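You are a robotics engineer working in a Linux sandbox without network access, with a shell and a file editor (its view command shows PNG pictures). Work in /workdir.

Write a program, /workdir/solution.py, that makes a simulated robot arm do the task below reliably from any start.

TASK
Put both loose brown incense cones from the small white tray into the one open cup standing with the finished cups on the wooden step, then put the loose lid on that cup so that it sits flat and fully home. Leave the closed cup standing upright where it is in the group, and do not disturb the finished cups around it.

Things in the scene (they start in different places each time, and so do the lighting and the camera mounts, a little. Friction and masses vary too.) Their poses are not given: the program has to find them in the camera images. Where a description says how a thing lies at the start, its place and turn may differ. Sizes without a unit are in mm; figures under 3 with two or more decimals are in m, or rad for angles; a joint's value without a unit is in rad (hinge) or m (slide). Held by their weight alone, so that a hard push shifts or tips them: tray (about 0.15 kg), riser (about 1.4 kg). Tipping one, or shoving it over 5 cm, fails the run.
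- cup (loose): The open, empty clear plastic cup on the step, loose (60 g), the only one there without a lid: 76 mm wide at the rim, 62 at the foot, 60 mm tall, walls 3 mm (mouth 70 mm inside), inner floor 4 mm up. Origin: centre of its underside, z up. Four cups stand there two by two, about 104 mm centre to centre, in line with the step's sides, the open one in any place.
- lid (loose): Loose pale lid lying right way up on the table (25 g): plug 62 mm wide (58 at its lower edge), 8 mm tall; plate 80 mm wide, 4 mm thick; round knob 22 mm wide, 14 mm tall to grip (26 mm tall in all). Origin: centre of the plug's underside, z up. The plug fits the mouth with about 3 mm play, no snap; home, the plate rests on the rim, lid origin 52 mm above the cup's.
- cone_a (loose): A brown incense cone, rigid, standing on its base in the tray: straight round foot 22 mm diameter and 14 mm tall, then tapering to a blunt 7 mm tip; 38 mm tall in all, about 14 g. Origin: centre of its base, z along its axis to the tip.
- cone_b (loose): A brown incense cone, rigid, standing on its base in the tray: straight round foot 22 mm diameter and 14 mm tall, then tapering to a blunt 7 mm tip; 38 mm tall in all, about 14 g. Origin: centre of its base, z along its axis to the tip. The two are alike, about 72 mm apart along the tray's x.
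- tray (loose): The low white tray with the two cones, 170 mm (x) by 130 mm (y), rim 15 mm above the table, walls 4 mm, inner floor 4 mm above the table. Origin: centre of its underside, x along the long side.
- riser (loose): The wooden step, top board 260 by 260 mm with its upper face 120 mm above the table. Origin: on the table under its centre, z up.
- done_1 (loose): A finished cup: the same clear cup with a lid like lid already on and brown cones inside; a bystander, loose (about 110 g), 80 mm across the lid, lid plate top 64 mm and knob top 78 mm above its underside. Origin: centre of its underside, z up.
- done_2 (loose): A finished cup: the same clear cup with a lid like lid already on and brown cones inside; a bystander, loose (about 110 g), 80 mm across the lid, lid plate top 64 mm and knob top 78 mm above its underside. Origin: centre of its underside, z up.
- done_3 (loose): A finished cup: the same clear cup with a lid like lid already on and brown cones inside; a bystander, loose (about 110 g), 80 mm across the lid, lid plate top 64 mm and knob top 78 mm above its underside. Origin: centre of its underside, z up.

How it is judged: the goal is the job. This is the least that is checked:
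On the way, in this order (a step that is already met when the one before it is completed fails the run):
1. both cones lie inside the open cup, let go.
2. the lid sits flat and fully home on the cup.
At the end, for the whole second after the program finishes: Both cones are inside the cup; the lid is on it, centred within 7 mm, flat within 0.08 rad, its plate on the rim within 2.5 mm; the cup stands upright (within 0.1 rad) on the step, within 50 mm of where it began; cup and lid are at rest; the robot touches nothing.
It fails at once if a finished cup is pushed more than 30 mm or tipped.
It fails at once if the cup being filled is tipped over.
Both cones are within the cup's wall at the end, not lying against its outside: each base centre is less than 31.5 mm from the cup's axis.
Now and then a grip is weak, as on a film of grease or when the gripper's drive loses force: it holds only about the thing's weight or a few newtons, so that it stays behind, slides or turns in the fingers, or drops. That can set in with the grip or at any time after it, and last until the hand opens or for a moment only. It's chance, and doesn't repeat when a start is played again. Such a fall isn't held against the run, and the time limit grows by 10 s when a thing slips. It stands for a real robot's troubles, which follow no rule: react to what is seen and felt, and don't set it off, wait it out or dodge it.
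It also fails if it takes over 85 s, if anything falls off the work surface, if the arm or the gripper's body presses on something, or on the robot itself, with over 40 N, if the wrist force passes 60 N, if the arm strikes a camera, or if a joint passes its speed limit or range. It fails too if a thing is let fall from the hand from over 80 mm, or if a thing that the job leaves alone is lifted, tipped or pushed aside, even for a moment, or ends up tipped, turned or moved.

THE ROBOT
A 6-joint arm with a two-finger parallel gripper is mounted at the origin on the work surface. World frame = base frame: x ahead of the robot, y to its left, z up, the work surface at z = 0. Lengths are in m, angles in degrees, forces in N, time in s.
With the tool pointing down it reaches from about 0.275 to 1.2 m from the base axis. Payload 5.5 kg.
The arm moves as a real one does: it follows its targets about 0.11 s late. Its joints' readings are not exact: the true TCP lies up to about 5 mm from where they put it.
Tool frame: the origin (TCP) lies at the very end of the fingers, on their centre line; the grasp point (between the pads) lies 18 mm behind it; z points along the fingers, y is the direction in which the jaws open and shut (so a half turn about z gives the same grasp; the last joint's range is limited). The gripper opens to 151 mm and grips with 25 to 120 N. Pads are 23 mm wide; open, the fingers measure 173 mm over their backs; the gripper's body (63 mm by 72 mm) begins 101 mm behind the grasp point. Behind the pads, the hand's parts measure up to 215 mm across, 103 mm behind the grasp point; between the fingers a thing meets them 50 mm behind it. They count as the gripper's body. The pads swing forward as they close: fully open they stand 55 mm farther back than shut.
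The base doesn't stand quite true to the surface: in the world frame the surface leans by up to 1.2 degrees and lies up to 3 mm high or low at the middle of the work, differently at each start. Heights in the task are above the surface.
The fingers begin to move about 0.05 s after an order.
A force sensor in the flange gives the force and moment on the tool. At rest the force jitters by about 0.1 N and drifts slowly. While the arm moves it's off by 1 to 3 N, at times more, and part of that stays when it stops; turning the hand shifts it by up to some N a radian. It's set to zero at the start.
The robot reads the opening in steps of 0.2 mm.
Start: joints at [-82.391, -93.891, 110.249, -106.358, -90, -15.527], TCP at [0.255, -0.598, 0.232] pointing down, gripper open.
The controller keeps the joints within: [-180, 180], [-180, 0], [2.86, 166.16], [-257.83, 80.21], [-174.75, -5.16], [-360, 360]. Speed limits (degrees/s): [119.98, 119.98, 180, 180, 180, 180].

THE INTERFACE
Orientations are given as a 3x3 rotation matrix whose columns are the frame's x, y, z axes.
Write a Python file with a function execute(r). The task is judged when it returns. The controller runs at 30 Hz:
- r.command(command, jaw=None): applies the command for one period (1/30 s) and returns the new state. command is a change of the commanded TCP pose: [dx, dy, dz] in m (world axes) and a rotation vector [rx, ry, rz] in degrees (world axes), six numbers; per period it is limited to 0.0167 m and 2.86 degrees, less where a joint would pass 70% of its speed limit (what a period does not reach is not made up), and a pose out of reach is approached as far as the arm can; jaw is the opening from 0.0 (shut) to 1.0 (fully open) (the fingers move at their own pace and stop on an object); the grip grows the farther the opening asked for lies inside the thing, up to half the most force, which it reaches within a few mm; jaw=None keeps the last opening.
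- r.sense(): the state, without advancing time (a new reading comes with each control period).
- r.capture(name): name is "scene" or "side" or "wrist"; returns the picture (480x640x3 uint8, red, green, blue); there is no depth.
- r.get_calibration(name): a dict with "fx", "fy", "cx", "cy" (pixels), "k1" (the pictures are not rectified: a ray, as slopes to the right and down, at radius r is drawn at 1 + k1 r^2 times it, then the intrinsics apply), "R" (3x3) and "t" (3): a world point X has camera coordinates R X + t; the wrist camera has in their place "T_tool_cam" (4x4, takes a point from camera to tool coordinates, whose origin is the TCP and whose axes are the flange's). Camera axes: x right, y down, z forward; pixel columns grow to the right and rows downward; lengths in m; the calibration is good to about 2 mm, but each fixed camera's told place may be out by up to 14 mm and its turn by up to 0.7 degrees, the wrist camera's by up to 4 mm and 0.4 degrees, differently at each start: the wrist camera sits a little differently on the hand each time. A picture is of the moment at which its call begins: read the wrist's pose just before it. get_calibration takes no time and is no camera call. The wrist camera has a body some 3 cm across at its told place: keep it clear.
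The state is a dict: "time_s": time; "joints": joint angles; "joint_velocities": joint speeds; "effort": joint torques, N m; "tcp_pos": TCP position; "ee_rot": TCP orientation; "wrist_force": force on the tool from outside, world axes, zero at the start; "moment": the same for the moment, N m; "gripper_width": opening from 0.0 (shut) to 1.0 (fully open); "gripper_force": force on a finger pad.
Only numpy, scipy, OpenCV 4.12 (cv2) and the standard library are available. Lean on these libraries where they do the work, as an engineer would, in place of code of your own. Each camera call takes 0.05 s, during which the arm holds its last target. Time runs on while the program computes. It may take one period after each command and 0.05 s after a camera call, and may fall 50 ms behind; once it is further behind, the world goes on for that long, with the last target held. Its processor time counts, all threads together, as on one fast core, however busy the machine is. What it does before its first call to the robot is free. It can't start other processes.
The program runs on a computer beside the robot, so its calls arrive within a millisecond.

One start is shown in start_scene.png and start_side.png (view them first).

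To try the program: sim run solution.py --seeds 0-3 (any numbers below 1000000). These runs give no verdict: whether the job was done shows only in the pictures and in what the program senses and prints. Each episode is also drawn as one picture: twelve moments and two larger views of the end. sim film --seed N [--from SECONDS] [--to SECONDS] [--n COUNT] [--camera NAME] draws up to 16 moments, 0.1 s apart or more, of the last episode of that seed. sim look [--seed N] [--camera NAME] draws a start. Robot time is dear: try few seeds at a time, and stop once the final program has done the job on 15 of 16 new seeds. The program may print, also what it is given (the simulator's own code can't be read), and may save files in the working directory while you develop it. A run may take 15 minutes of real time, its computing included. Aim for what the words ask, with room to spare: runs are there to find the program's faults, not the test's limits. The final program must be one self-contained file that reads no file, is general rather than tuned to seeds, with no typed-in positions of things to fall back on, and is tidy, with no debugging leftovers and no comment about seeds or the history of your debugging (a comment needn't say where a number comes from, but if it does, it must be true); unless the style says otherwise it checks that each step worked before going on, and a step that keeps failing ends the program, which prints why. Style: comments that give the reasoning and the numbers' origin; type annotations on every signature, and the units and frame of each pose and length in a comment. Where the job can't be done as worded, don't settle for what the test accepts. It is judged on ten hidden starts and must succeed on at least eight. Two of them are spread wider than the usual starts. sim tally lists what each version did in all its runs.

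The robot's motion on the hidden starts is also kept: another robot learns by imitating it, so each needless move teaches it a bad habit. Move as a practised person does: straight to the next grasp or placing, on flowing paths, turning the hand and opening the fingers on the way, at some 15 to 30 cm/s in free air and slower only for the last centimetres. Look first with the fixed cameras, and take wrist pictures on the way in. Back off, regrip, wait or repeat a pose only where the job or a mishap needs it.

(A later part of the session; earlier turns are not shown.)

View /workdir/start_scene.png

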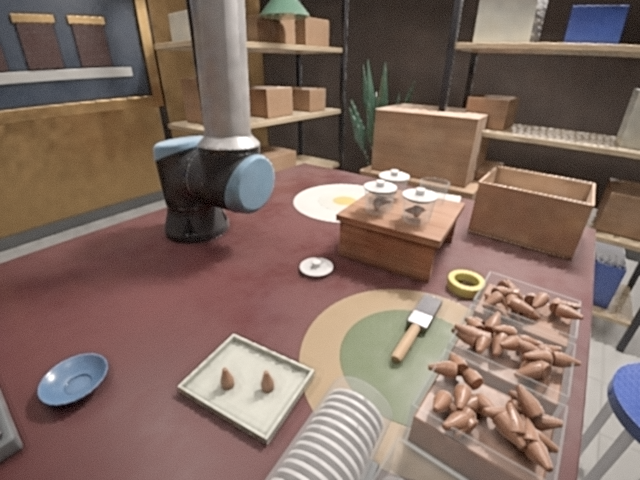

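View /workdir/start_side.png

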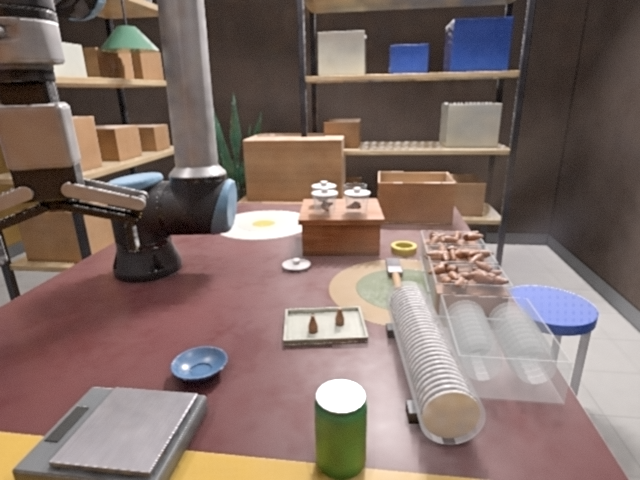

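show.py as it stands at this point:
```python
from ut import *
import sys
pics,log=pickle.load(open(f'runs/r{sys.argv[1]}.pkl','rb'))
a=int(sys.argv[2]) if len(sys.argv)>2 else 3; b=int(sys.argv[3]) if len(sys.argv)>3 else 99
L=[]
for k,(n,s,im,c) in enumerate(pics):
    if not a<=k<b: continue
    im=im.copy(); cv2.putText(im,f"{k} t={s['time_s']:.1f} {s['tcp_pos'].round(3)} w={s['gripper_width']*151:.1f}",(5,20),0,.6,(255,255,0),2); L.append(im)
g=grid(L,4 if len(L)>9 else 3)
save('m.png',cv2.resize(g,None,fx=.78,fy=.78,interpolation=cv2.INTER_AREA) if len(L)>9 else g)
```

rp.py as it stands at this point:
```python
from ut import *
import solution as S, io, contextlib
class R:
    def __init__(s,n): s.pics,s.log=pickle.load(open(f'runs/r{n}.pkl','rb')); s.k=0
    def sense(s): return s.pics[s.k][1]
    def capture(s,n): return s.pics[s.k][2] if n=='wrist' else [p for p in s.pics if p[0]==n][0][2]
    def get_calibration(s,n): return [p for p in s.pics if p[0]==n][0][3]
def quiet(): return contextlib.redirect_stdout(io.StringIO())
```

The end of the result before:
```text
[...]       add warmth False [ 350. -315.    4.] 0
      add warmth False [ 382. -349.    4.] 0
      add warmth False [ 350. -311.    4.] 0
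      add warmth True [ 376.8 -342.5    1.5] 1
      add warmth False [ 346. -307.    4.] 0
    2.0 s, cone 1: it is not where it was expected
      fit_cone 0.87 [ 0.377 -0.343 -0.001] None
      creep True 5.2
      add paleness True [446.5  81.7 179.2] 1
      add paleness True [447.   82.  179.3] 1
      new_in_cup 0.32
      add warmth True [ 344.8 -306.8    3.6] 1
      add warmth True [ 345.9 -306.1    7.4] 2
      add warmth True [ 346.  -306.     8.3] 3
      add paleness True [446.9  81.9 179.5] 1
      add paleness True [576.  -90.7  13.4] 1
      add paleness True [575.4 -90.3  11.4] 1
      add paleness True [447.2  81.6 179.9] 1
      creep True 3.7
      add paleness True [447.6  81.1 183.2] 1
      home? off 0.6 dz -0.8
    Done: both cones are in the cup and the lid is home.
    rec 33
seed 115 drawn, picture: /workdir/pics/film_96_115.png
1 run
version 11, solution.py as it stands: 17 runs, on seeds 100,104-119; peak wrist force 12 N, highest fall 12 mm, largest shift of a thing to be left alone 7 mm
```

```bash
cd /workdir && sim tally | tail -4; python show.py 33 1 10
```

View /workdir/m.png

```text
version 8, dev.py: 8 runs, on seeds 9-16; peak wrist force 35 N, highest fall 172 mm, largest shift of a thing to be left alone 1 mm
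version 9, dev.py: 15 runs, on seeds 13-20,100,103,115; peak wrist force 23 N, highest fall 176 mm, largest shift of a thing to be left alone 6 mm
version 10, solution.py: 4 runs, on seeds 100-103; peak wrist force 11 N, highest fall 12 mm, largest shift of a thing to be left alone 1 mm
version 11, solution.py as it stands: 17 runs, on seeds 100,104-119; peak wrist force 12 N, highest fall 12 mm, largest shift of a thing to be left alone 7 mm
```

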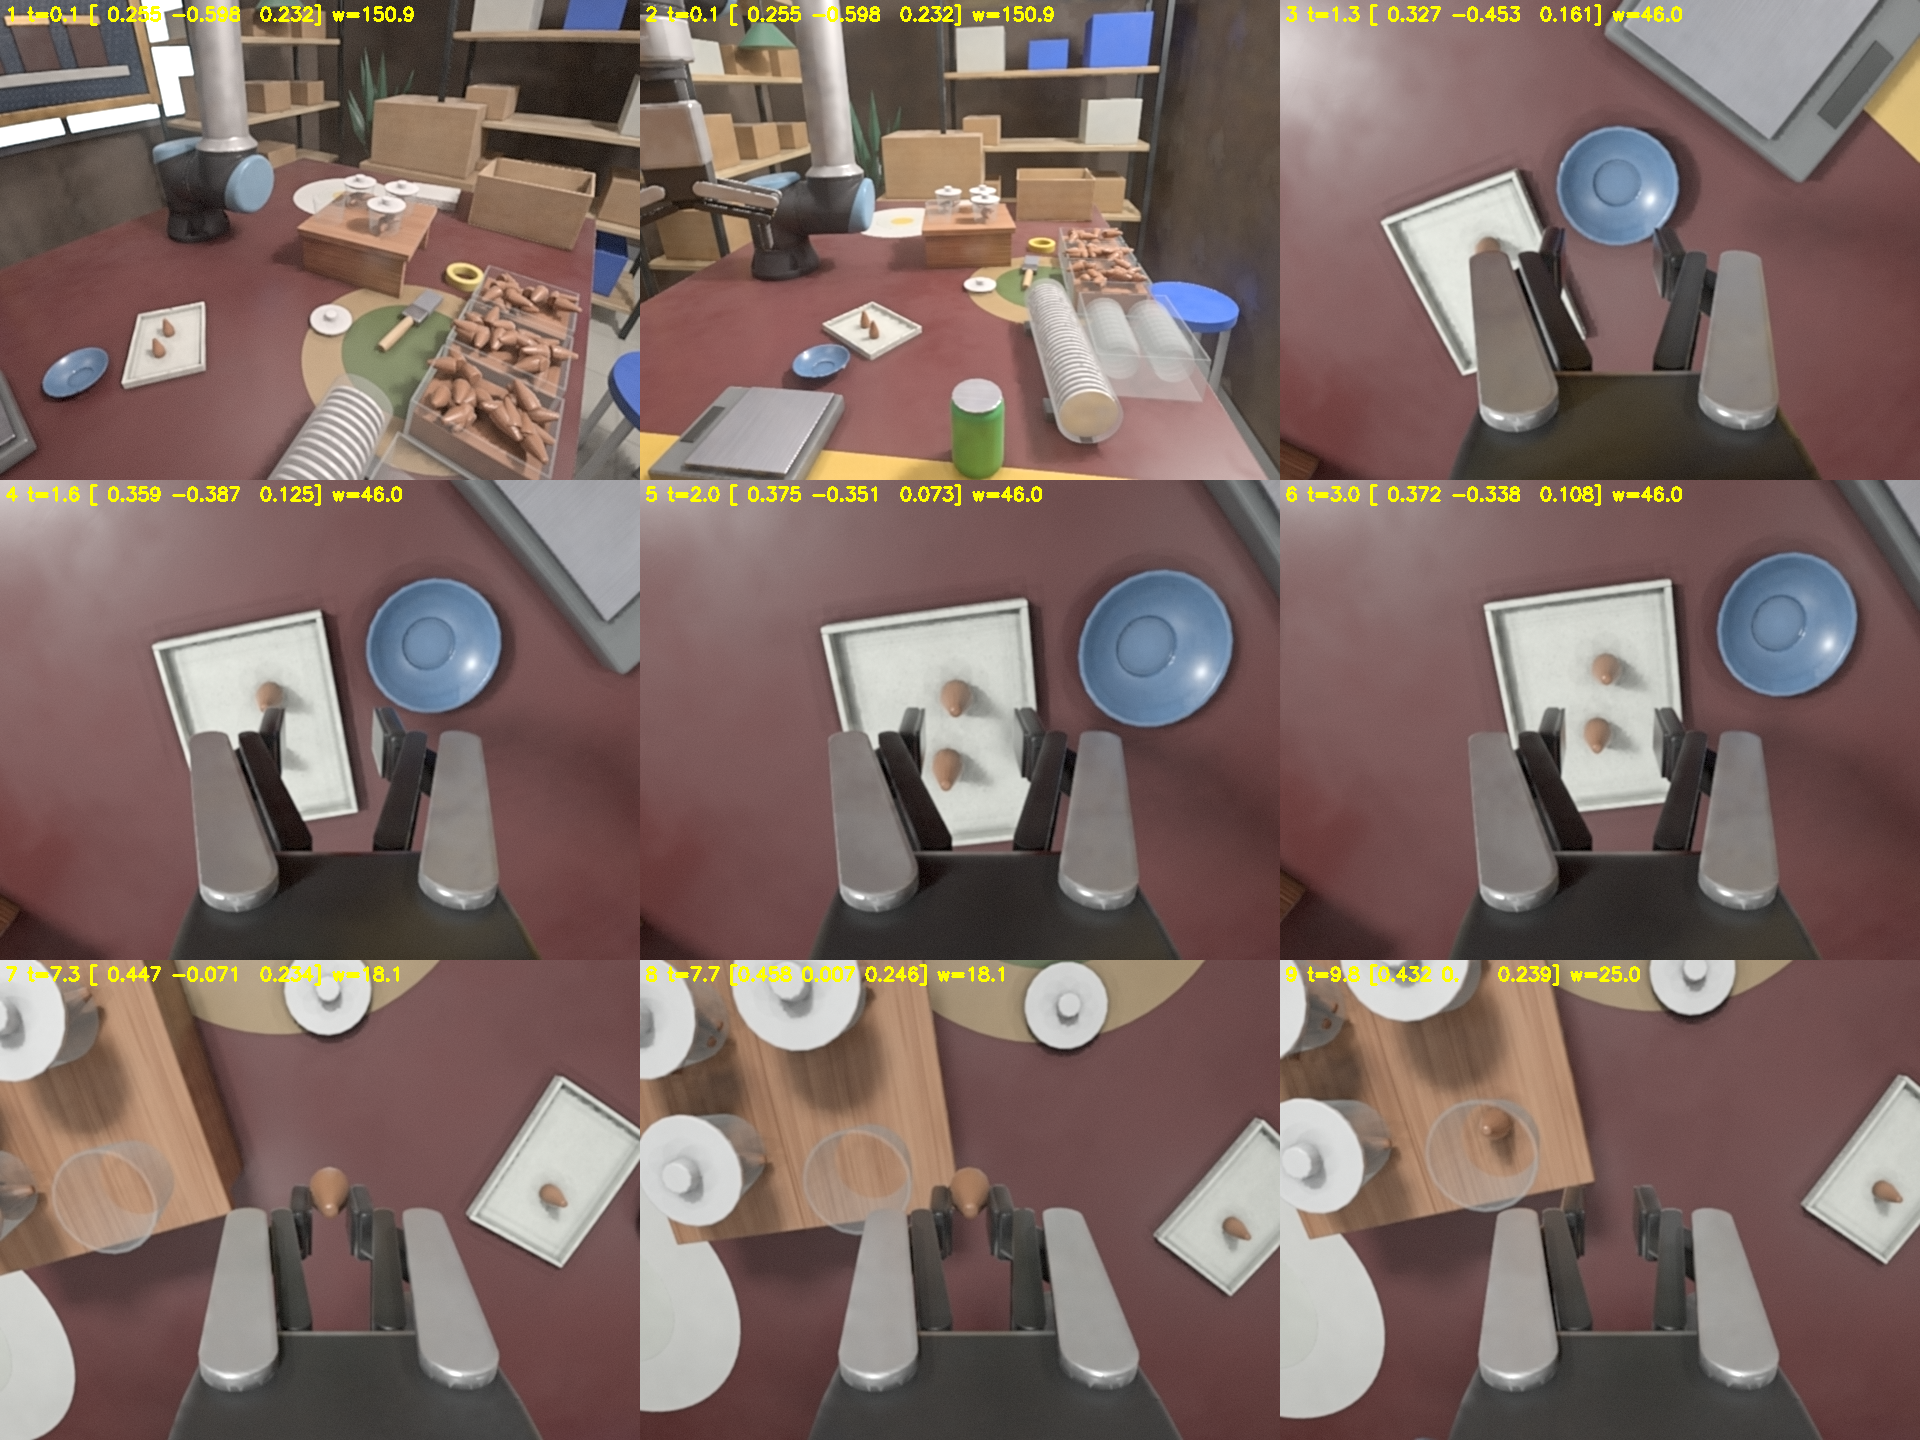

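```bash
cd /workdir && cat > dif.py <<'E'
import subprocess,cv2,numpy as np,sys
L=[]
for s in [100,*range(104,120)]:
    o=subprocess.run(f'sim film --seed {s} --n 2 --camera scene',shell=True,capture_output=True,text=True).stdout
    im=cv2.imread(o.split()[-1]); a,b=im[:,:600],im[:,600:]
    ga,gb=[cv2.cvtColor(x,cv2.COLOR_BGR2GRAY).astype('f4') for x in (a,b)]; gb*=np.median(ga)/np.median(gb)
    x=np.dstack([gb,gb,ga]).clip(0,255).astype('u1'); cv2.imwrite(f'data/d{s}.png',x)
    x=cv2.resize(x[120:260,270:470],None,fx=2.4,fy=2.4,interpolation=cv2.INTER_CUBIC); cv2.putText(x,str(s),(5,25),0,.8,(0,255,255),2); L.append(x)
while len(L)%4: L.append(0*L[0])
cv2.imwrite('m.png',np.vstack([np.hstack(L[i:i+4]) for i in range(0,len(L),4)]))
E
python dif.py
```

View /workdir/m.png

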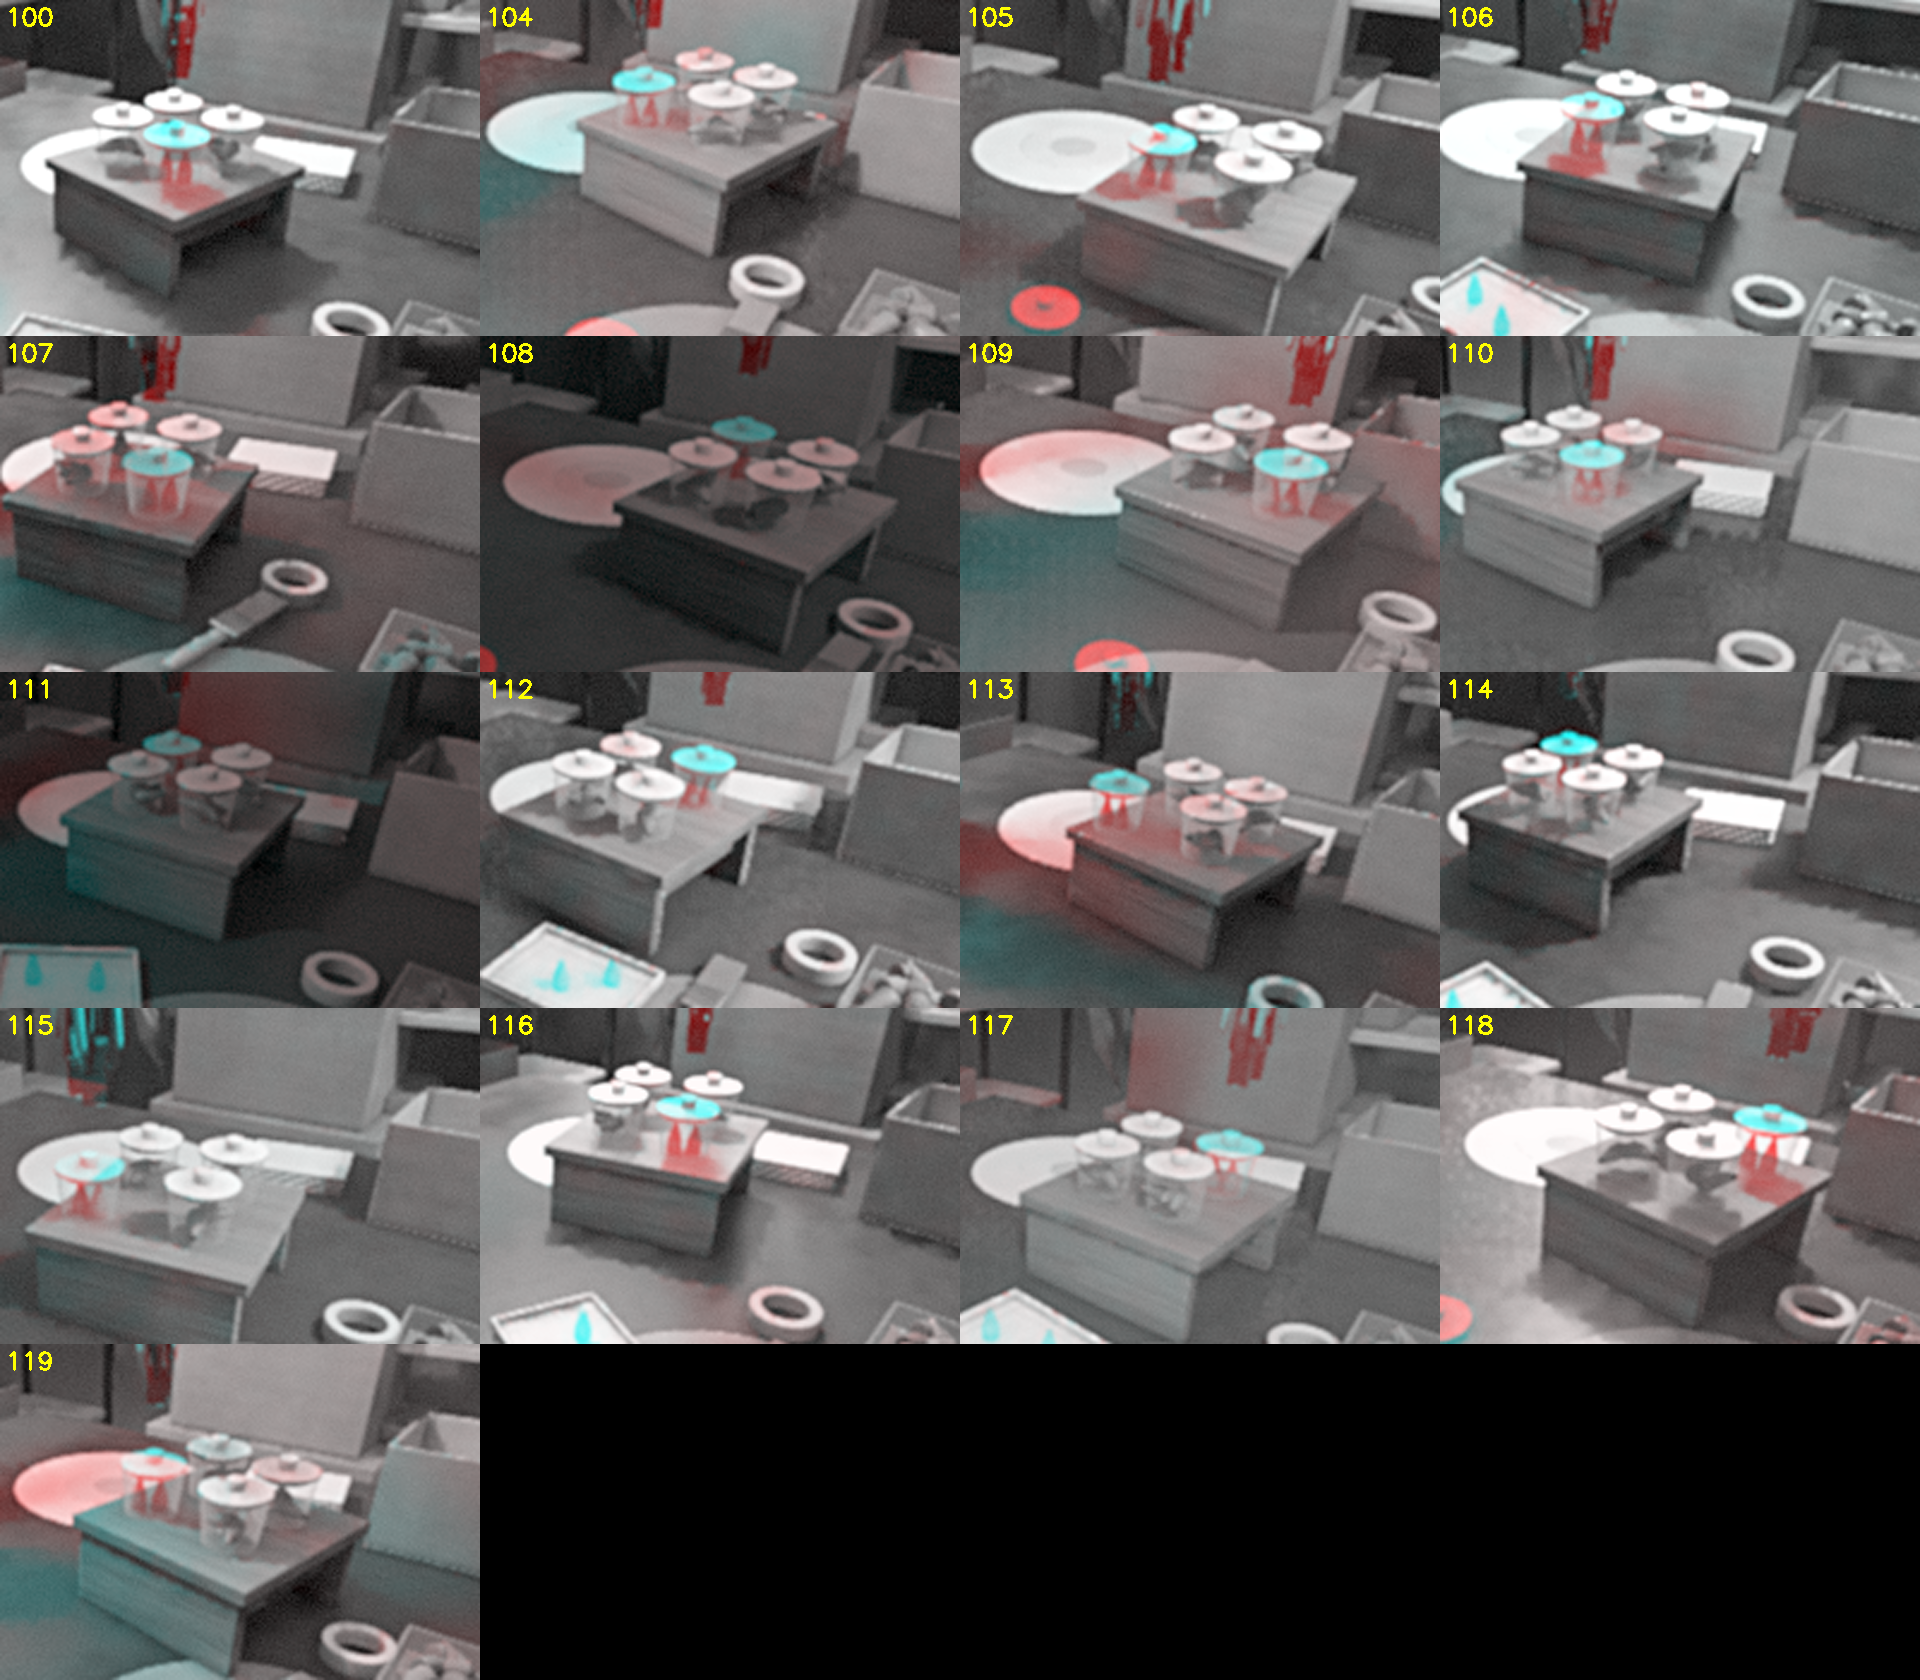

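```bash
cd /workdir && python - <<'E'
import cv2,numpy as np
L=[]
for s in [100,*range(104,120)]:
    x=cv2.imread(f'data/d{s}.png')[220:450,20:470]; x=cv2.resize(x,None,fx=1.4,fy=1.4,interpolation=cv2.INTER_CUBIC); cv2.putText(x,str(s),(5,25),0,.8,(0,255,255),2); L.append(x)
while len(L)%3: L.append(0*L[0])
cv2.imwrite('m.png',np.vstack([np.hstack(L[i:i+3]) for i in range(0,len(L),3)]))
E
```

View /workdir/m.png

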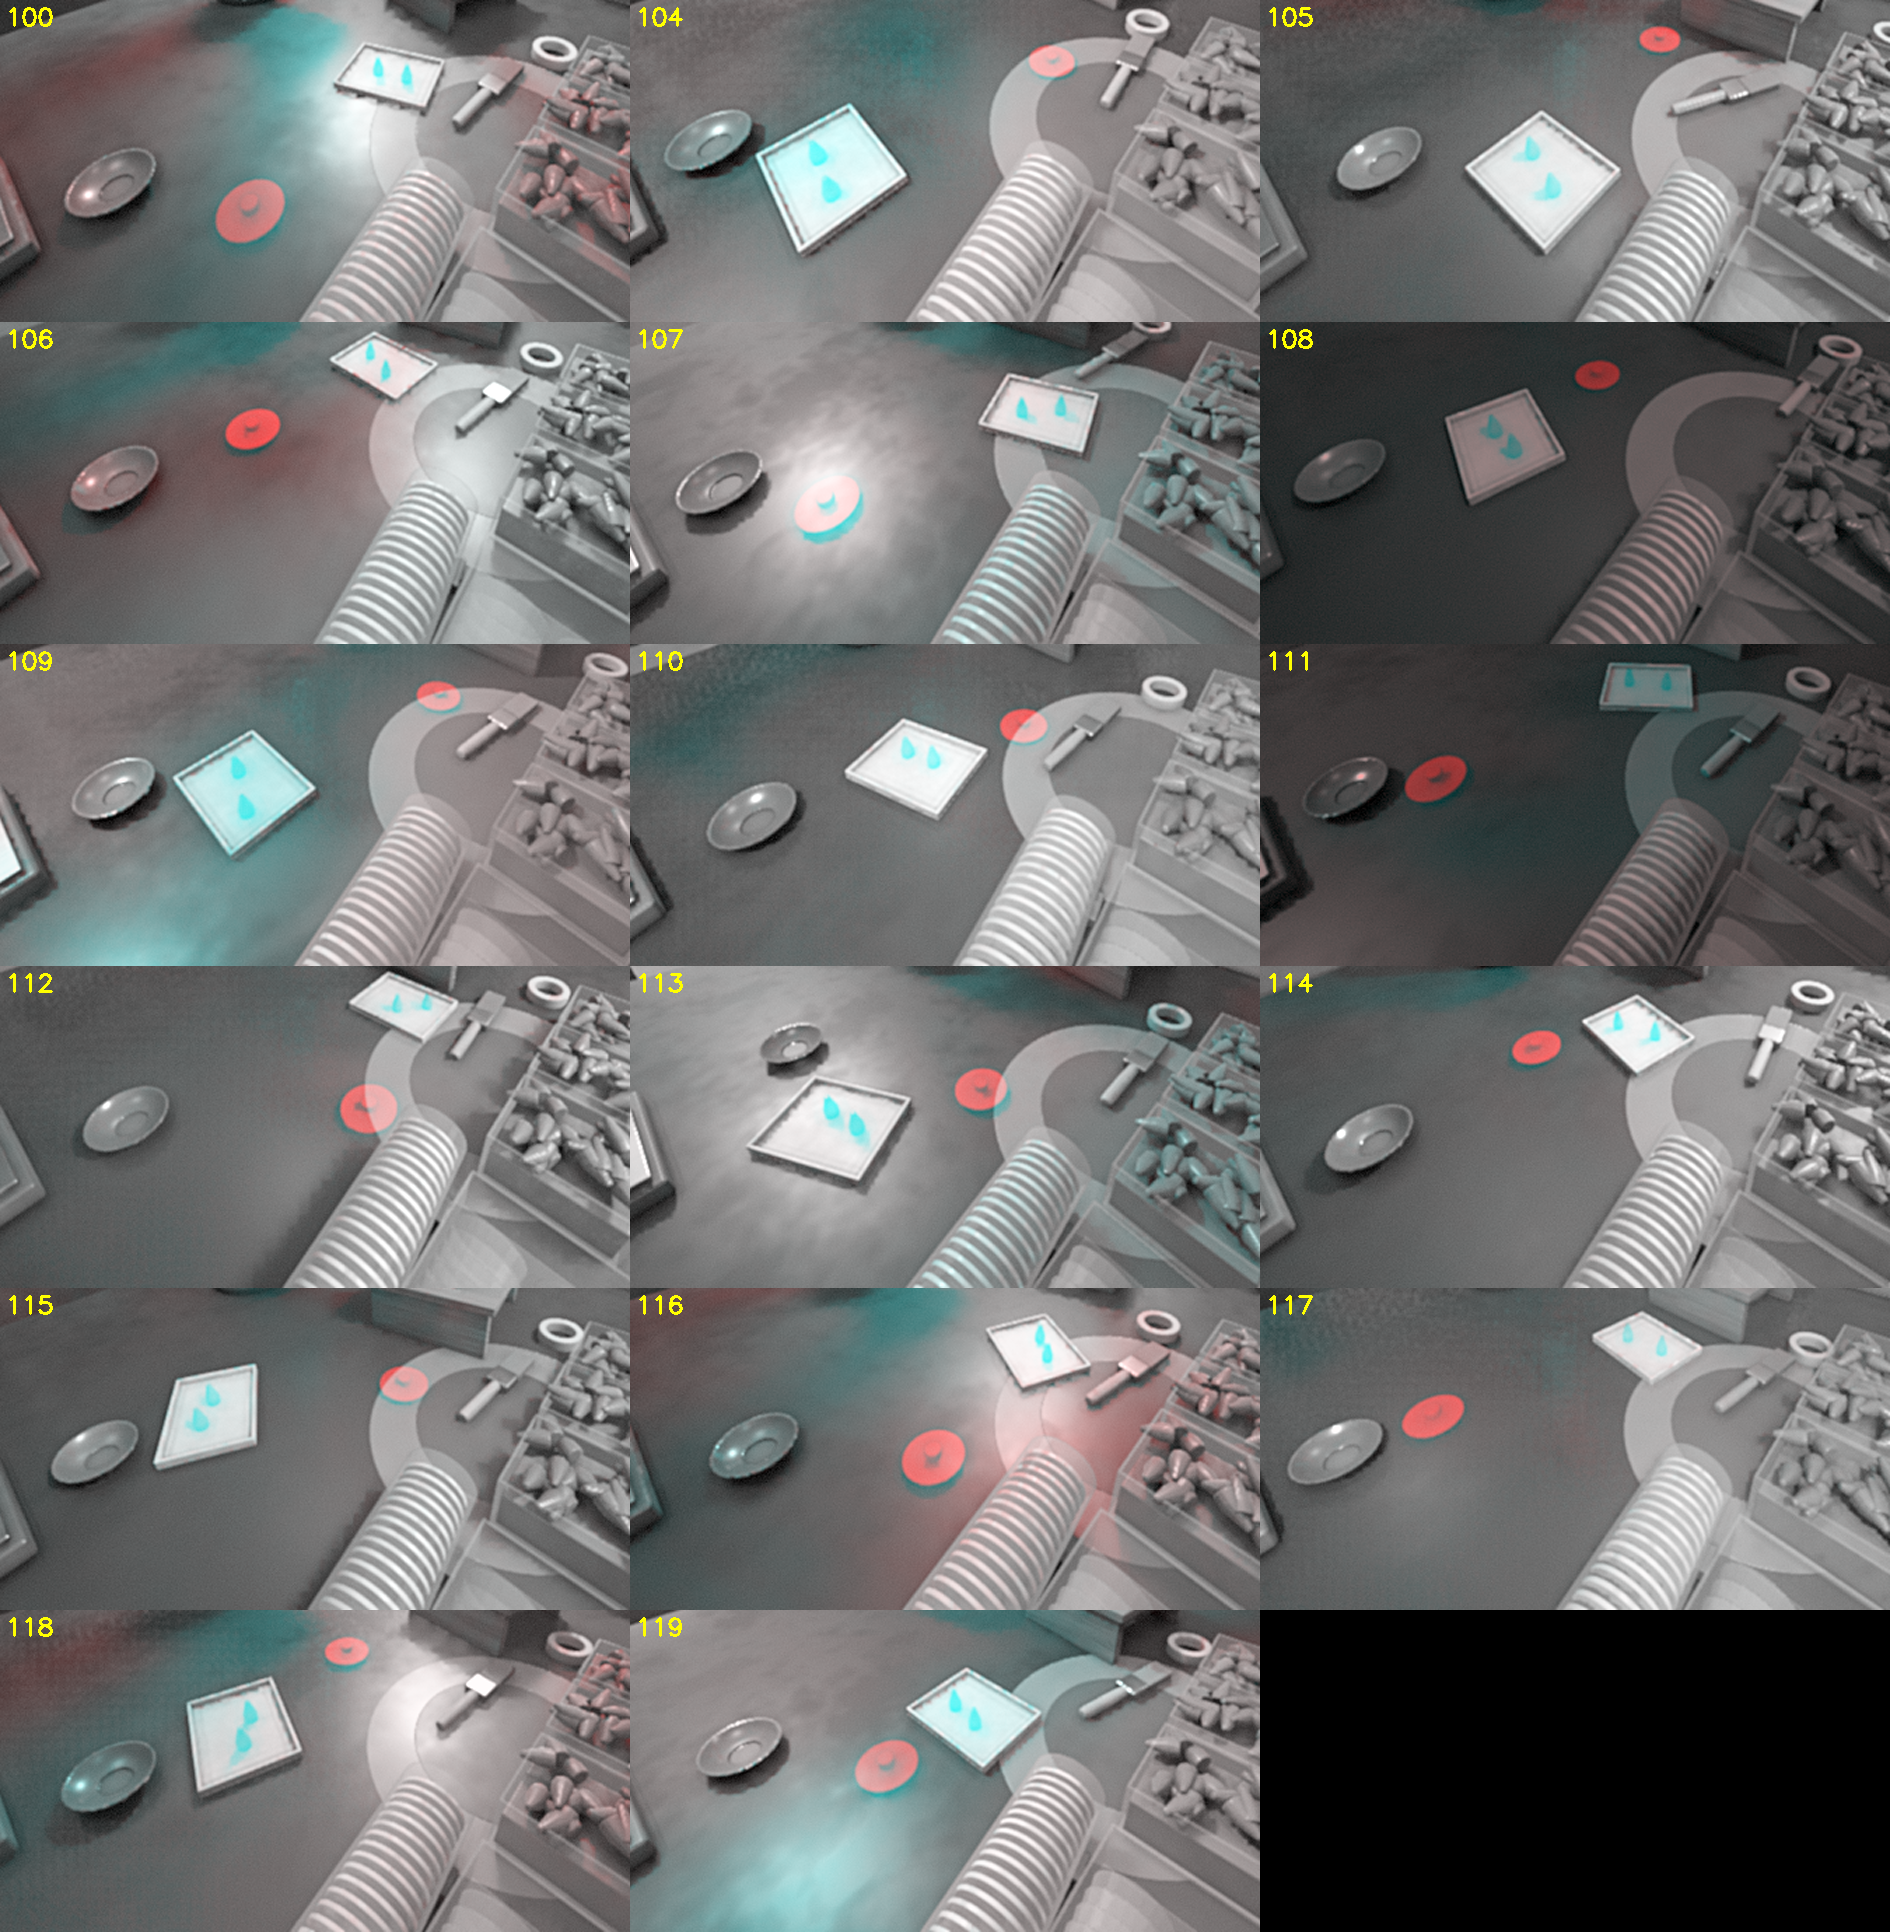

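```bash
cd /workdir && (cat dev.py; echo "# 117") > dev_b.py; sim run dev_b.py --seeds 117; sim tally | tail -1; python show.py 34 6 22
```

View /workdir/m.png

```text
seed 117: ran (23.09 s, 0.26 s of it while the program computed)
  peaks (forces smoothed over 0.04 s; joint_speed as a share of its limit): {'wrist_N': 9.58, 'joint_speed': 0.32}
  printed:
      add warmth True [461.6 -30.6   3.1] 1
      add warmth True [540.  -27.5   2.6] 1
      add warmth True [459.2 -29.5   6.7] 2
      add warmth True [538.4 -26.9   2.3] 2
      add warmth True [456.  -26.6   5.9] 3
      add warmth True [537.3 -25.9   0.4] 3
      add paleness True [586.8 278.8 187.1] 1
      add paleness True [583.7 281.3 186.8] 1
      add paleness True [582.  283.4 186.6] 1
      new_in_cup 0.28
      add warmth True [533.1 -19.4   3.2] 1
      add warmth True [536.5 -18.8  14.6] 2
      add paleness True [586.6 281.6 186.7] 1
      add paleness True [584.1 282.4 186.5] 1
      new_in_cup 0.21
      add paleness True [ 354.2 -361.7   11.1] 1
      add paleness True [ 357.7 -363.2   10.3] 1
      add paleness True [589.7 278.4 186.7] 1
      add paleness True [588.3 279.1 187.2] 1
      add paleness True [588.1 279.2 188.8] 1
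      home? off 0.2 dz -2.4
    Done: both cones are in the cup and the lid is home.
    rec 34
seed 117 drawn, picture: /workdir/pics/film_97_117.png
1 run
version 12, dev_b.py: 1 runs, on seeds 117; peak wrist force 10 N, highest fall 8 mm, largest shift of a thing to be left alone 7 mm
```

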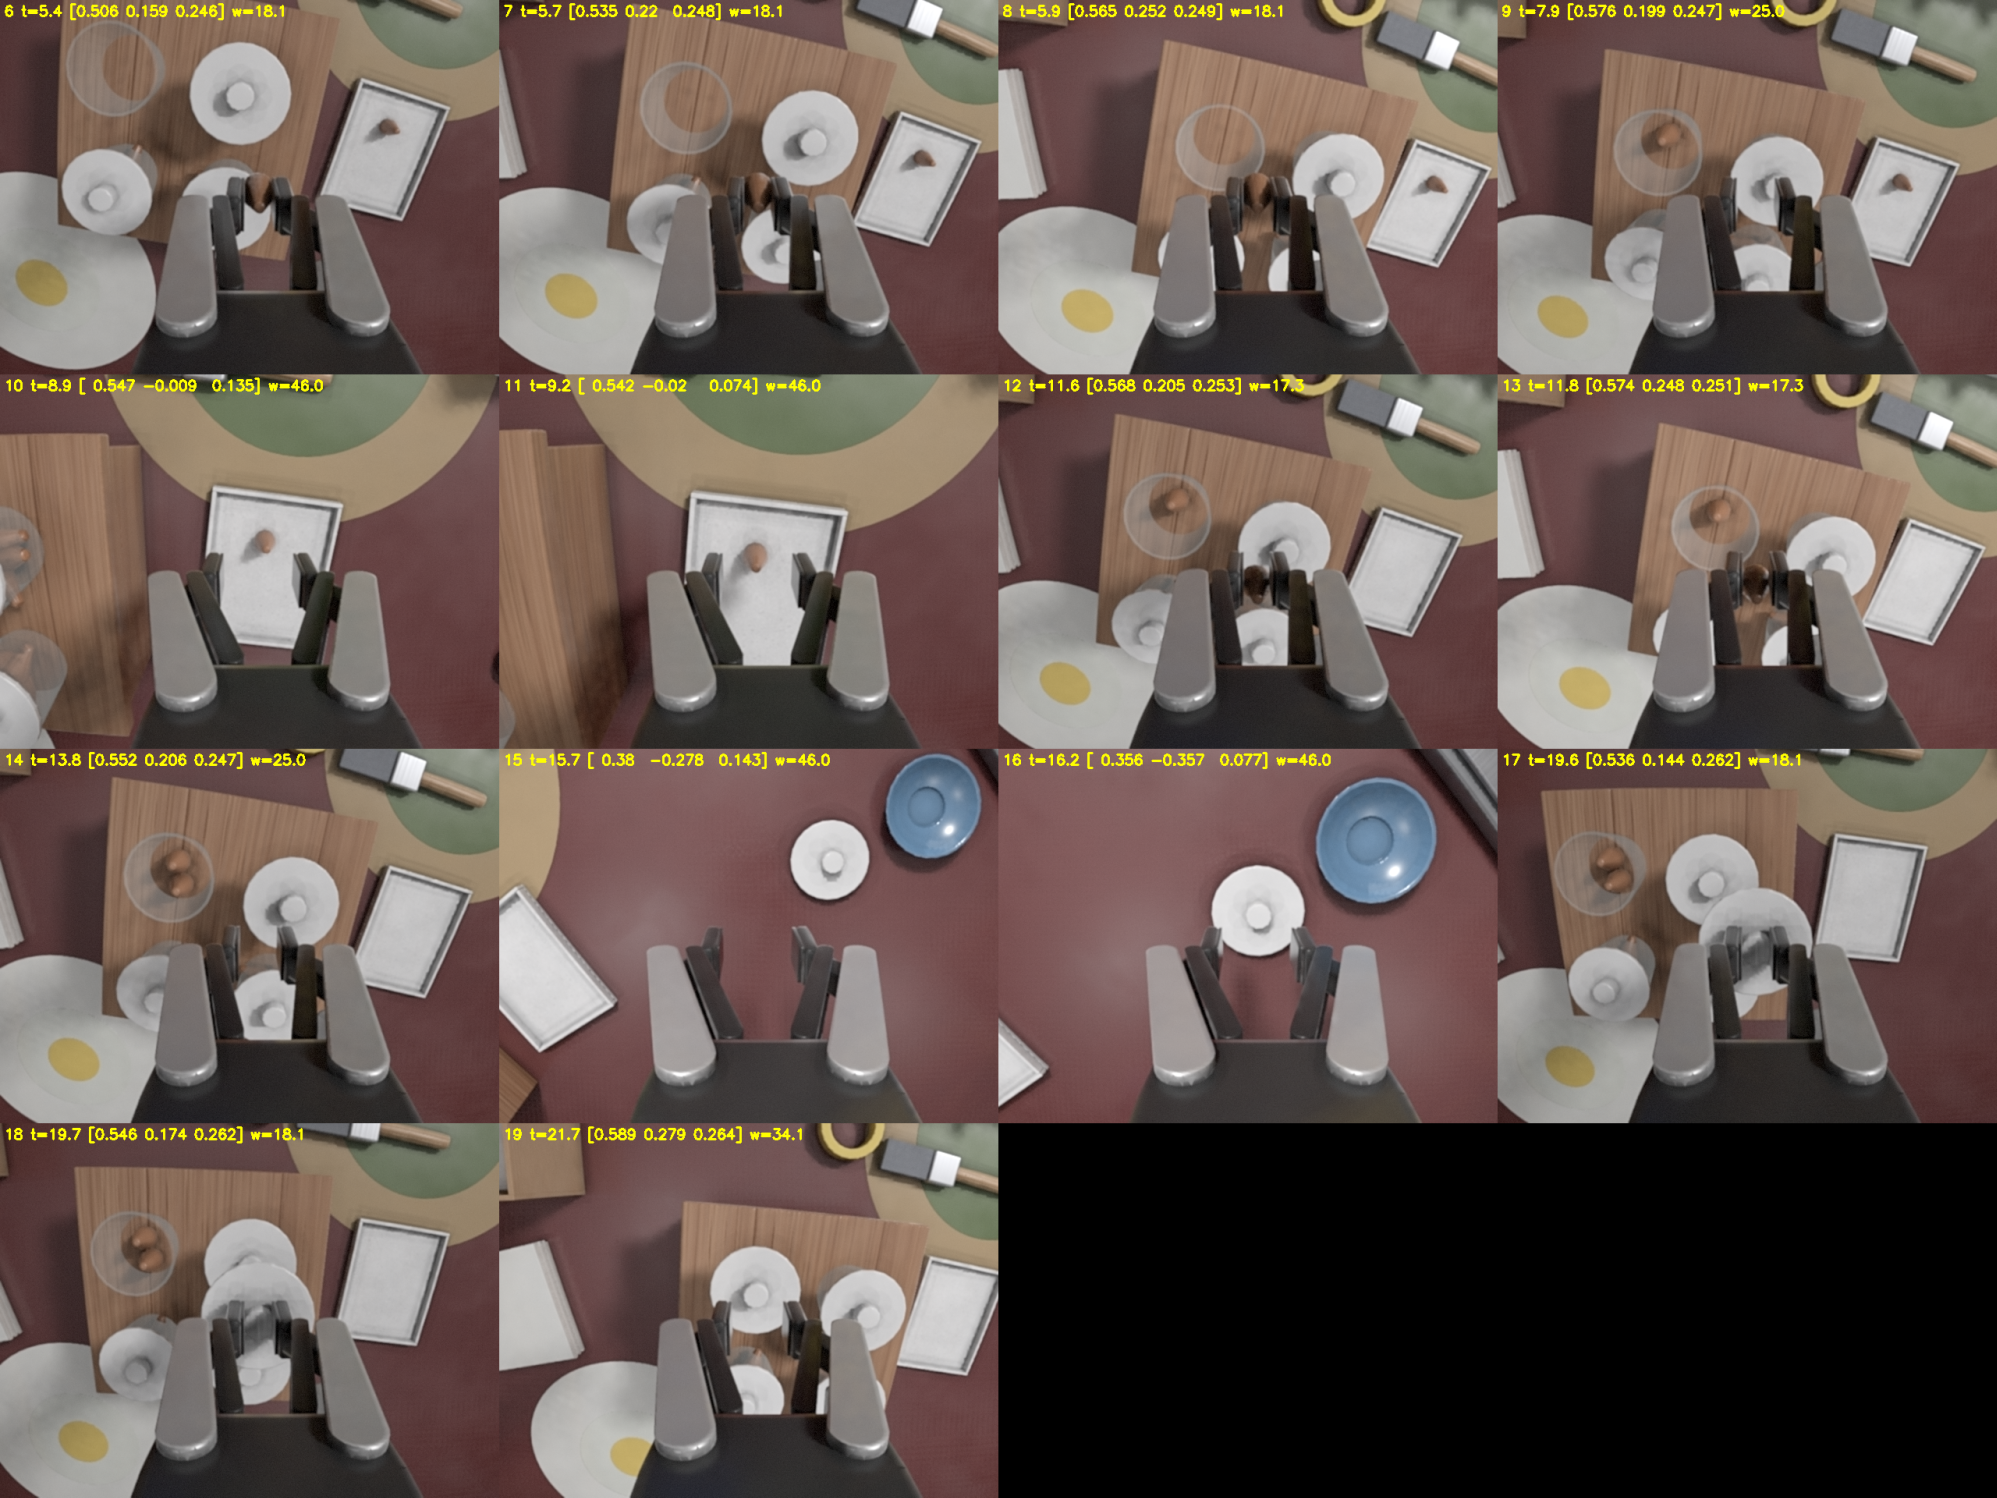

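```bash
cd /workdir && cat > t17.py <<'E'
from rp import *
from scipy.spatial.transform import Rotation
def starts():
    for i in range(40):
        d=pickle.load(open(f'data/s{i}.pkl','rb')); yield f's{i}',d['wrist'],d['cal_wrist']
    for k in (30,31,33,34,27,28,29):
        p=pickle.load(open(f'runs/r{k}.pkl','rb'))[0][0]; yield f'r{k}',p[2],p[3]
half = np.concatenate([S.pieces(np.linspace(a, b, n + 1)) for a, b, n in S.HAND_EDGES]) / 1000
outline = np.concatenate([half, half[:, ::-1] * (1, -1, 1)])
if __name__=='__main__':
  L=[]
  for n,im,c in starts():
    rot,pos=S.calibrate_wrist(im,c); T=c['T_tool_cam']; v=S.View(im,c,rot,pos)
    e,l,g=S.find_edges(v,S.brightness,outline,2); gap=((v.project(outline.mean(1))-e)*l).sum(1)
    print(n,((pos-T[:3,3])*1e3).round(1),np.degrees(Rotation.from_matrix(rot@T[:3,:3].T).as_rotvec()).round(2),'in %.2f'%np.mean(g&(abs(gap)<1)),'rms %.2f'%np.sqrt(np.mean(gap[g]**2)), round(c['fx'],1))
    if n in('r34','r30'):
        a=cv2.resize(im,None,fx=3,fy=3,interpolation=cv2.INTER_CUBIC)
        for q in v.project(outline.mean(1)): cv2.circle(a,tuple(((q+.5)*3).astype(int)),2,(0,255,0),-1)
        for q in S.View(im,c,T[:3,:3],T[:3,3]).project(outline.mean(1)): cv2.circle(a,tuple(((q+.5)*3).astype(int)),2,(255,0,0),-1)
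        L.append(a[750:])
  save('m.png',np.vstack(L))
E
python t17.py
```

View /workdir/m.png

```text
s0 [ 2.2 -1.7  0.7] [-0.24 -0.2  -0.13] in 0.88 rms 0.57 452.2
s1 [1.4 2.9 0.1] [-0.04 -0.19  0.1 ] in 0.96 rms 0.49 452.2
s2 [-1.1  0.1  1.2] [-0.01  0.04  0.01] in 0.92 rms 0.49 452.2
s3 [ 2.1  0.3 -0.7] [ 0.35  0.07 -0.15] in 0.87 rms 0.59 452.2
s4 [-2.6 -0.9 -2.2] [ 0.09 -0.25 -0.27] in 0.94 rms 0.56 452.2
s5 [-1.4  0.3 -3.3] [-0.13  0.    0.23] in 0.95 rms 0.40 452.2
s6 [-1.1  2.1 -0.1] [0.16 0.33 0.3 ] in 0.95 rms 0.48 452.2
s7 [0.9 1.8 0.6] [ 0.28 -0.2  -0.32] in 0.88 rms 0.64 452.2
s8 [-0.3 -0.9  2.3] [-0.07 -0.11  0.15] in 0.90 rms 0.57 452.2
s9 [ 0.8 -1.1  0.8] [ 0.12 -0.58 -0.03] in 0.95 rms 0.47 452.2
s10 [ 2.1  2.6 -2.4] [-0.11 -0.1   0.07] in 0.92 rms 0.52 452.2
s11 [-1.2 -0.2  1.8] [-0.17 -0.22 -0.24] in 0.92 rms 0.48 452.2
s12 [ 2.3 -0.3 -1.3] [ 0.23  0.02 -0.04] in 0.97 rms 0.36 452.2
s13 [-0.2 -0.9  1.7] [ 0.42 -0.23 -0.08] in 0.90 rms 0.60 452.2
s14 [ 1.1 -0.7  0.3] [ 0.01 -0.01  0.01] in 0.91 rms 0.54 452.2
s15 [-1.6  3.4  1.5] [-0.08  0.23 -0.13] in 0.85 rms 0.67 452.2
s16 [-2.4 -1.7 -2.7] [ 0.01 -0.08 -0.01] in 0.87 rms 0.60 452.2
s17 [-0.2 -0.9 -2.1] [-0.04  0.37  0.18] in 0.94 rms 0.50 452.2
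s18 [-0.9 -1.1 -1.7] [ 0.28 -0.02 -0.15] in 0.92 rms 0.46 452.2
s19 [-1.  -0.5  1. ] [ 0.02 -0.05 -0.25] in 0.86 rms 0.75 452.2
s20 [-1.   2.8 -1.9] [-0.01  0.   -0.16] in 0.95 rms 0.42 452.2
s21 [-3.   1.6 -0.6] [0.26 0.2  0.02] in 0.91 rms 0.55 452.2
s22 [ 1.5 -1.1  1.4] [ 0.46 -0.07 -0.03] in 0.94 rms 0.50 452.2
s23 [ 1.3 -0.6 -2. ] [-0.1   0.09 -0.  ] in 0.91 rms 0.44 452.2
s24 [ 2.2 -1.6 -1. ] [ 0.17 -0.17  0.23] in 0.92 rms 0.46 452.2
s25 [ 0.7 -1.7  1.1] [0.09 0.05 0.22] in 0.91 rms 0.45 452.2
s26 [ 1.3  0.3 -2.5] [ 0.16  0.13 -0.24] in 0.91 rms 0.53 452.2
s27 [ 0.4 -0.3 -0.8] [0.2  0.05 0.4 ] in 0.94 rms 0.45 452.2
s28 [-2.5  1.8  0.9] [-0.28 -0.08  0.05] in 0.94 rms 0.41 452.2
s29 [ 2.4 -2.  -0.8] [ 0.34 -0.29 -0.31] in 0.90 rms 0.54 452.2
s30 [1.9 2.4 1.2] [ 0.23  0.04 -0.07] in 0.94 rms 0.47 452.2
s31 [-2.   1.   1.2] [ 0.14  0.25 -0.07] in 0.87 rms 0.61 452.2
s32 [-0.7 -2.4  0.8] [ 0.01  0.02 -0.03] in 0.87 rms 0.61 452.2
s33 [ 1.3  1.3 -3.1] [ 0.21 -0.17  0.01] in 0.90 rms 0.60 452.2
s34 [-1.  -0.8 -4.1] [ 0.21 -0.46  0.05] in 0.90 rms 0.60 452.2
s35 [-0.2  3.   0.4] [ 0.14 -0.07 -0.38] in 0.90 rms 0.63 452.2
s36 [ 0.7 -1.9  1.5] [ 0.02  0.2  -0.07] in 0.90 rms 0.58 452.2
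s37 [ 0.4 -0.1  0.1] [-0.05  0.39  0.08] in 0.90 rms 0.52 452.2
s38 [ 0.3 -0.5 -3.7] [ 0.07 -0.1   0.07] in 0.87 rms 0.66 452.2
s39 [2.1 0.8 1.9] [-0.   -0.23  0.08] in 0.87 rms 0.52 452.2
r30 [ 1.  -1.4 -0.8] [ 0.07  0.03 -0.09] in 0.94 rms 0.46 452.2
r31 [ 2.3  0.7 -0.4] [ 0.15 -0.1  -0.2 ] in 0.94 rms 0.48 452.2
r33 [-1.2  0.2 -4.1] [-0.06 -0.39 -0.12] in 0.91 rms 0.54 452.2
r34 [ 2.7  6.3 -4. ] [0.43 0.03 3.19] in 0.59 rms 1.10 452.2
r27 [-2.6  0.9  1.8] [ 0.16 -0.15 -0.28] in 0.96 rms 0.43 452.2
r28 [ 1.6 -0.4  2.4] [ 0.08 -0.1  -0.17] in 0.96 rms 0.36 452.2
r29 [-1.8  3.3  1.4] [-0.09  0.33 -0.16] in 0.87 rms 0.59 452.2
```

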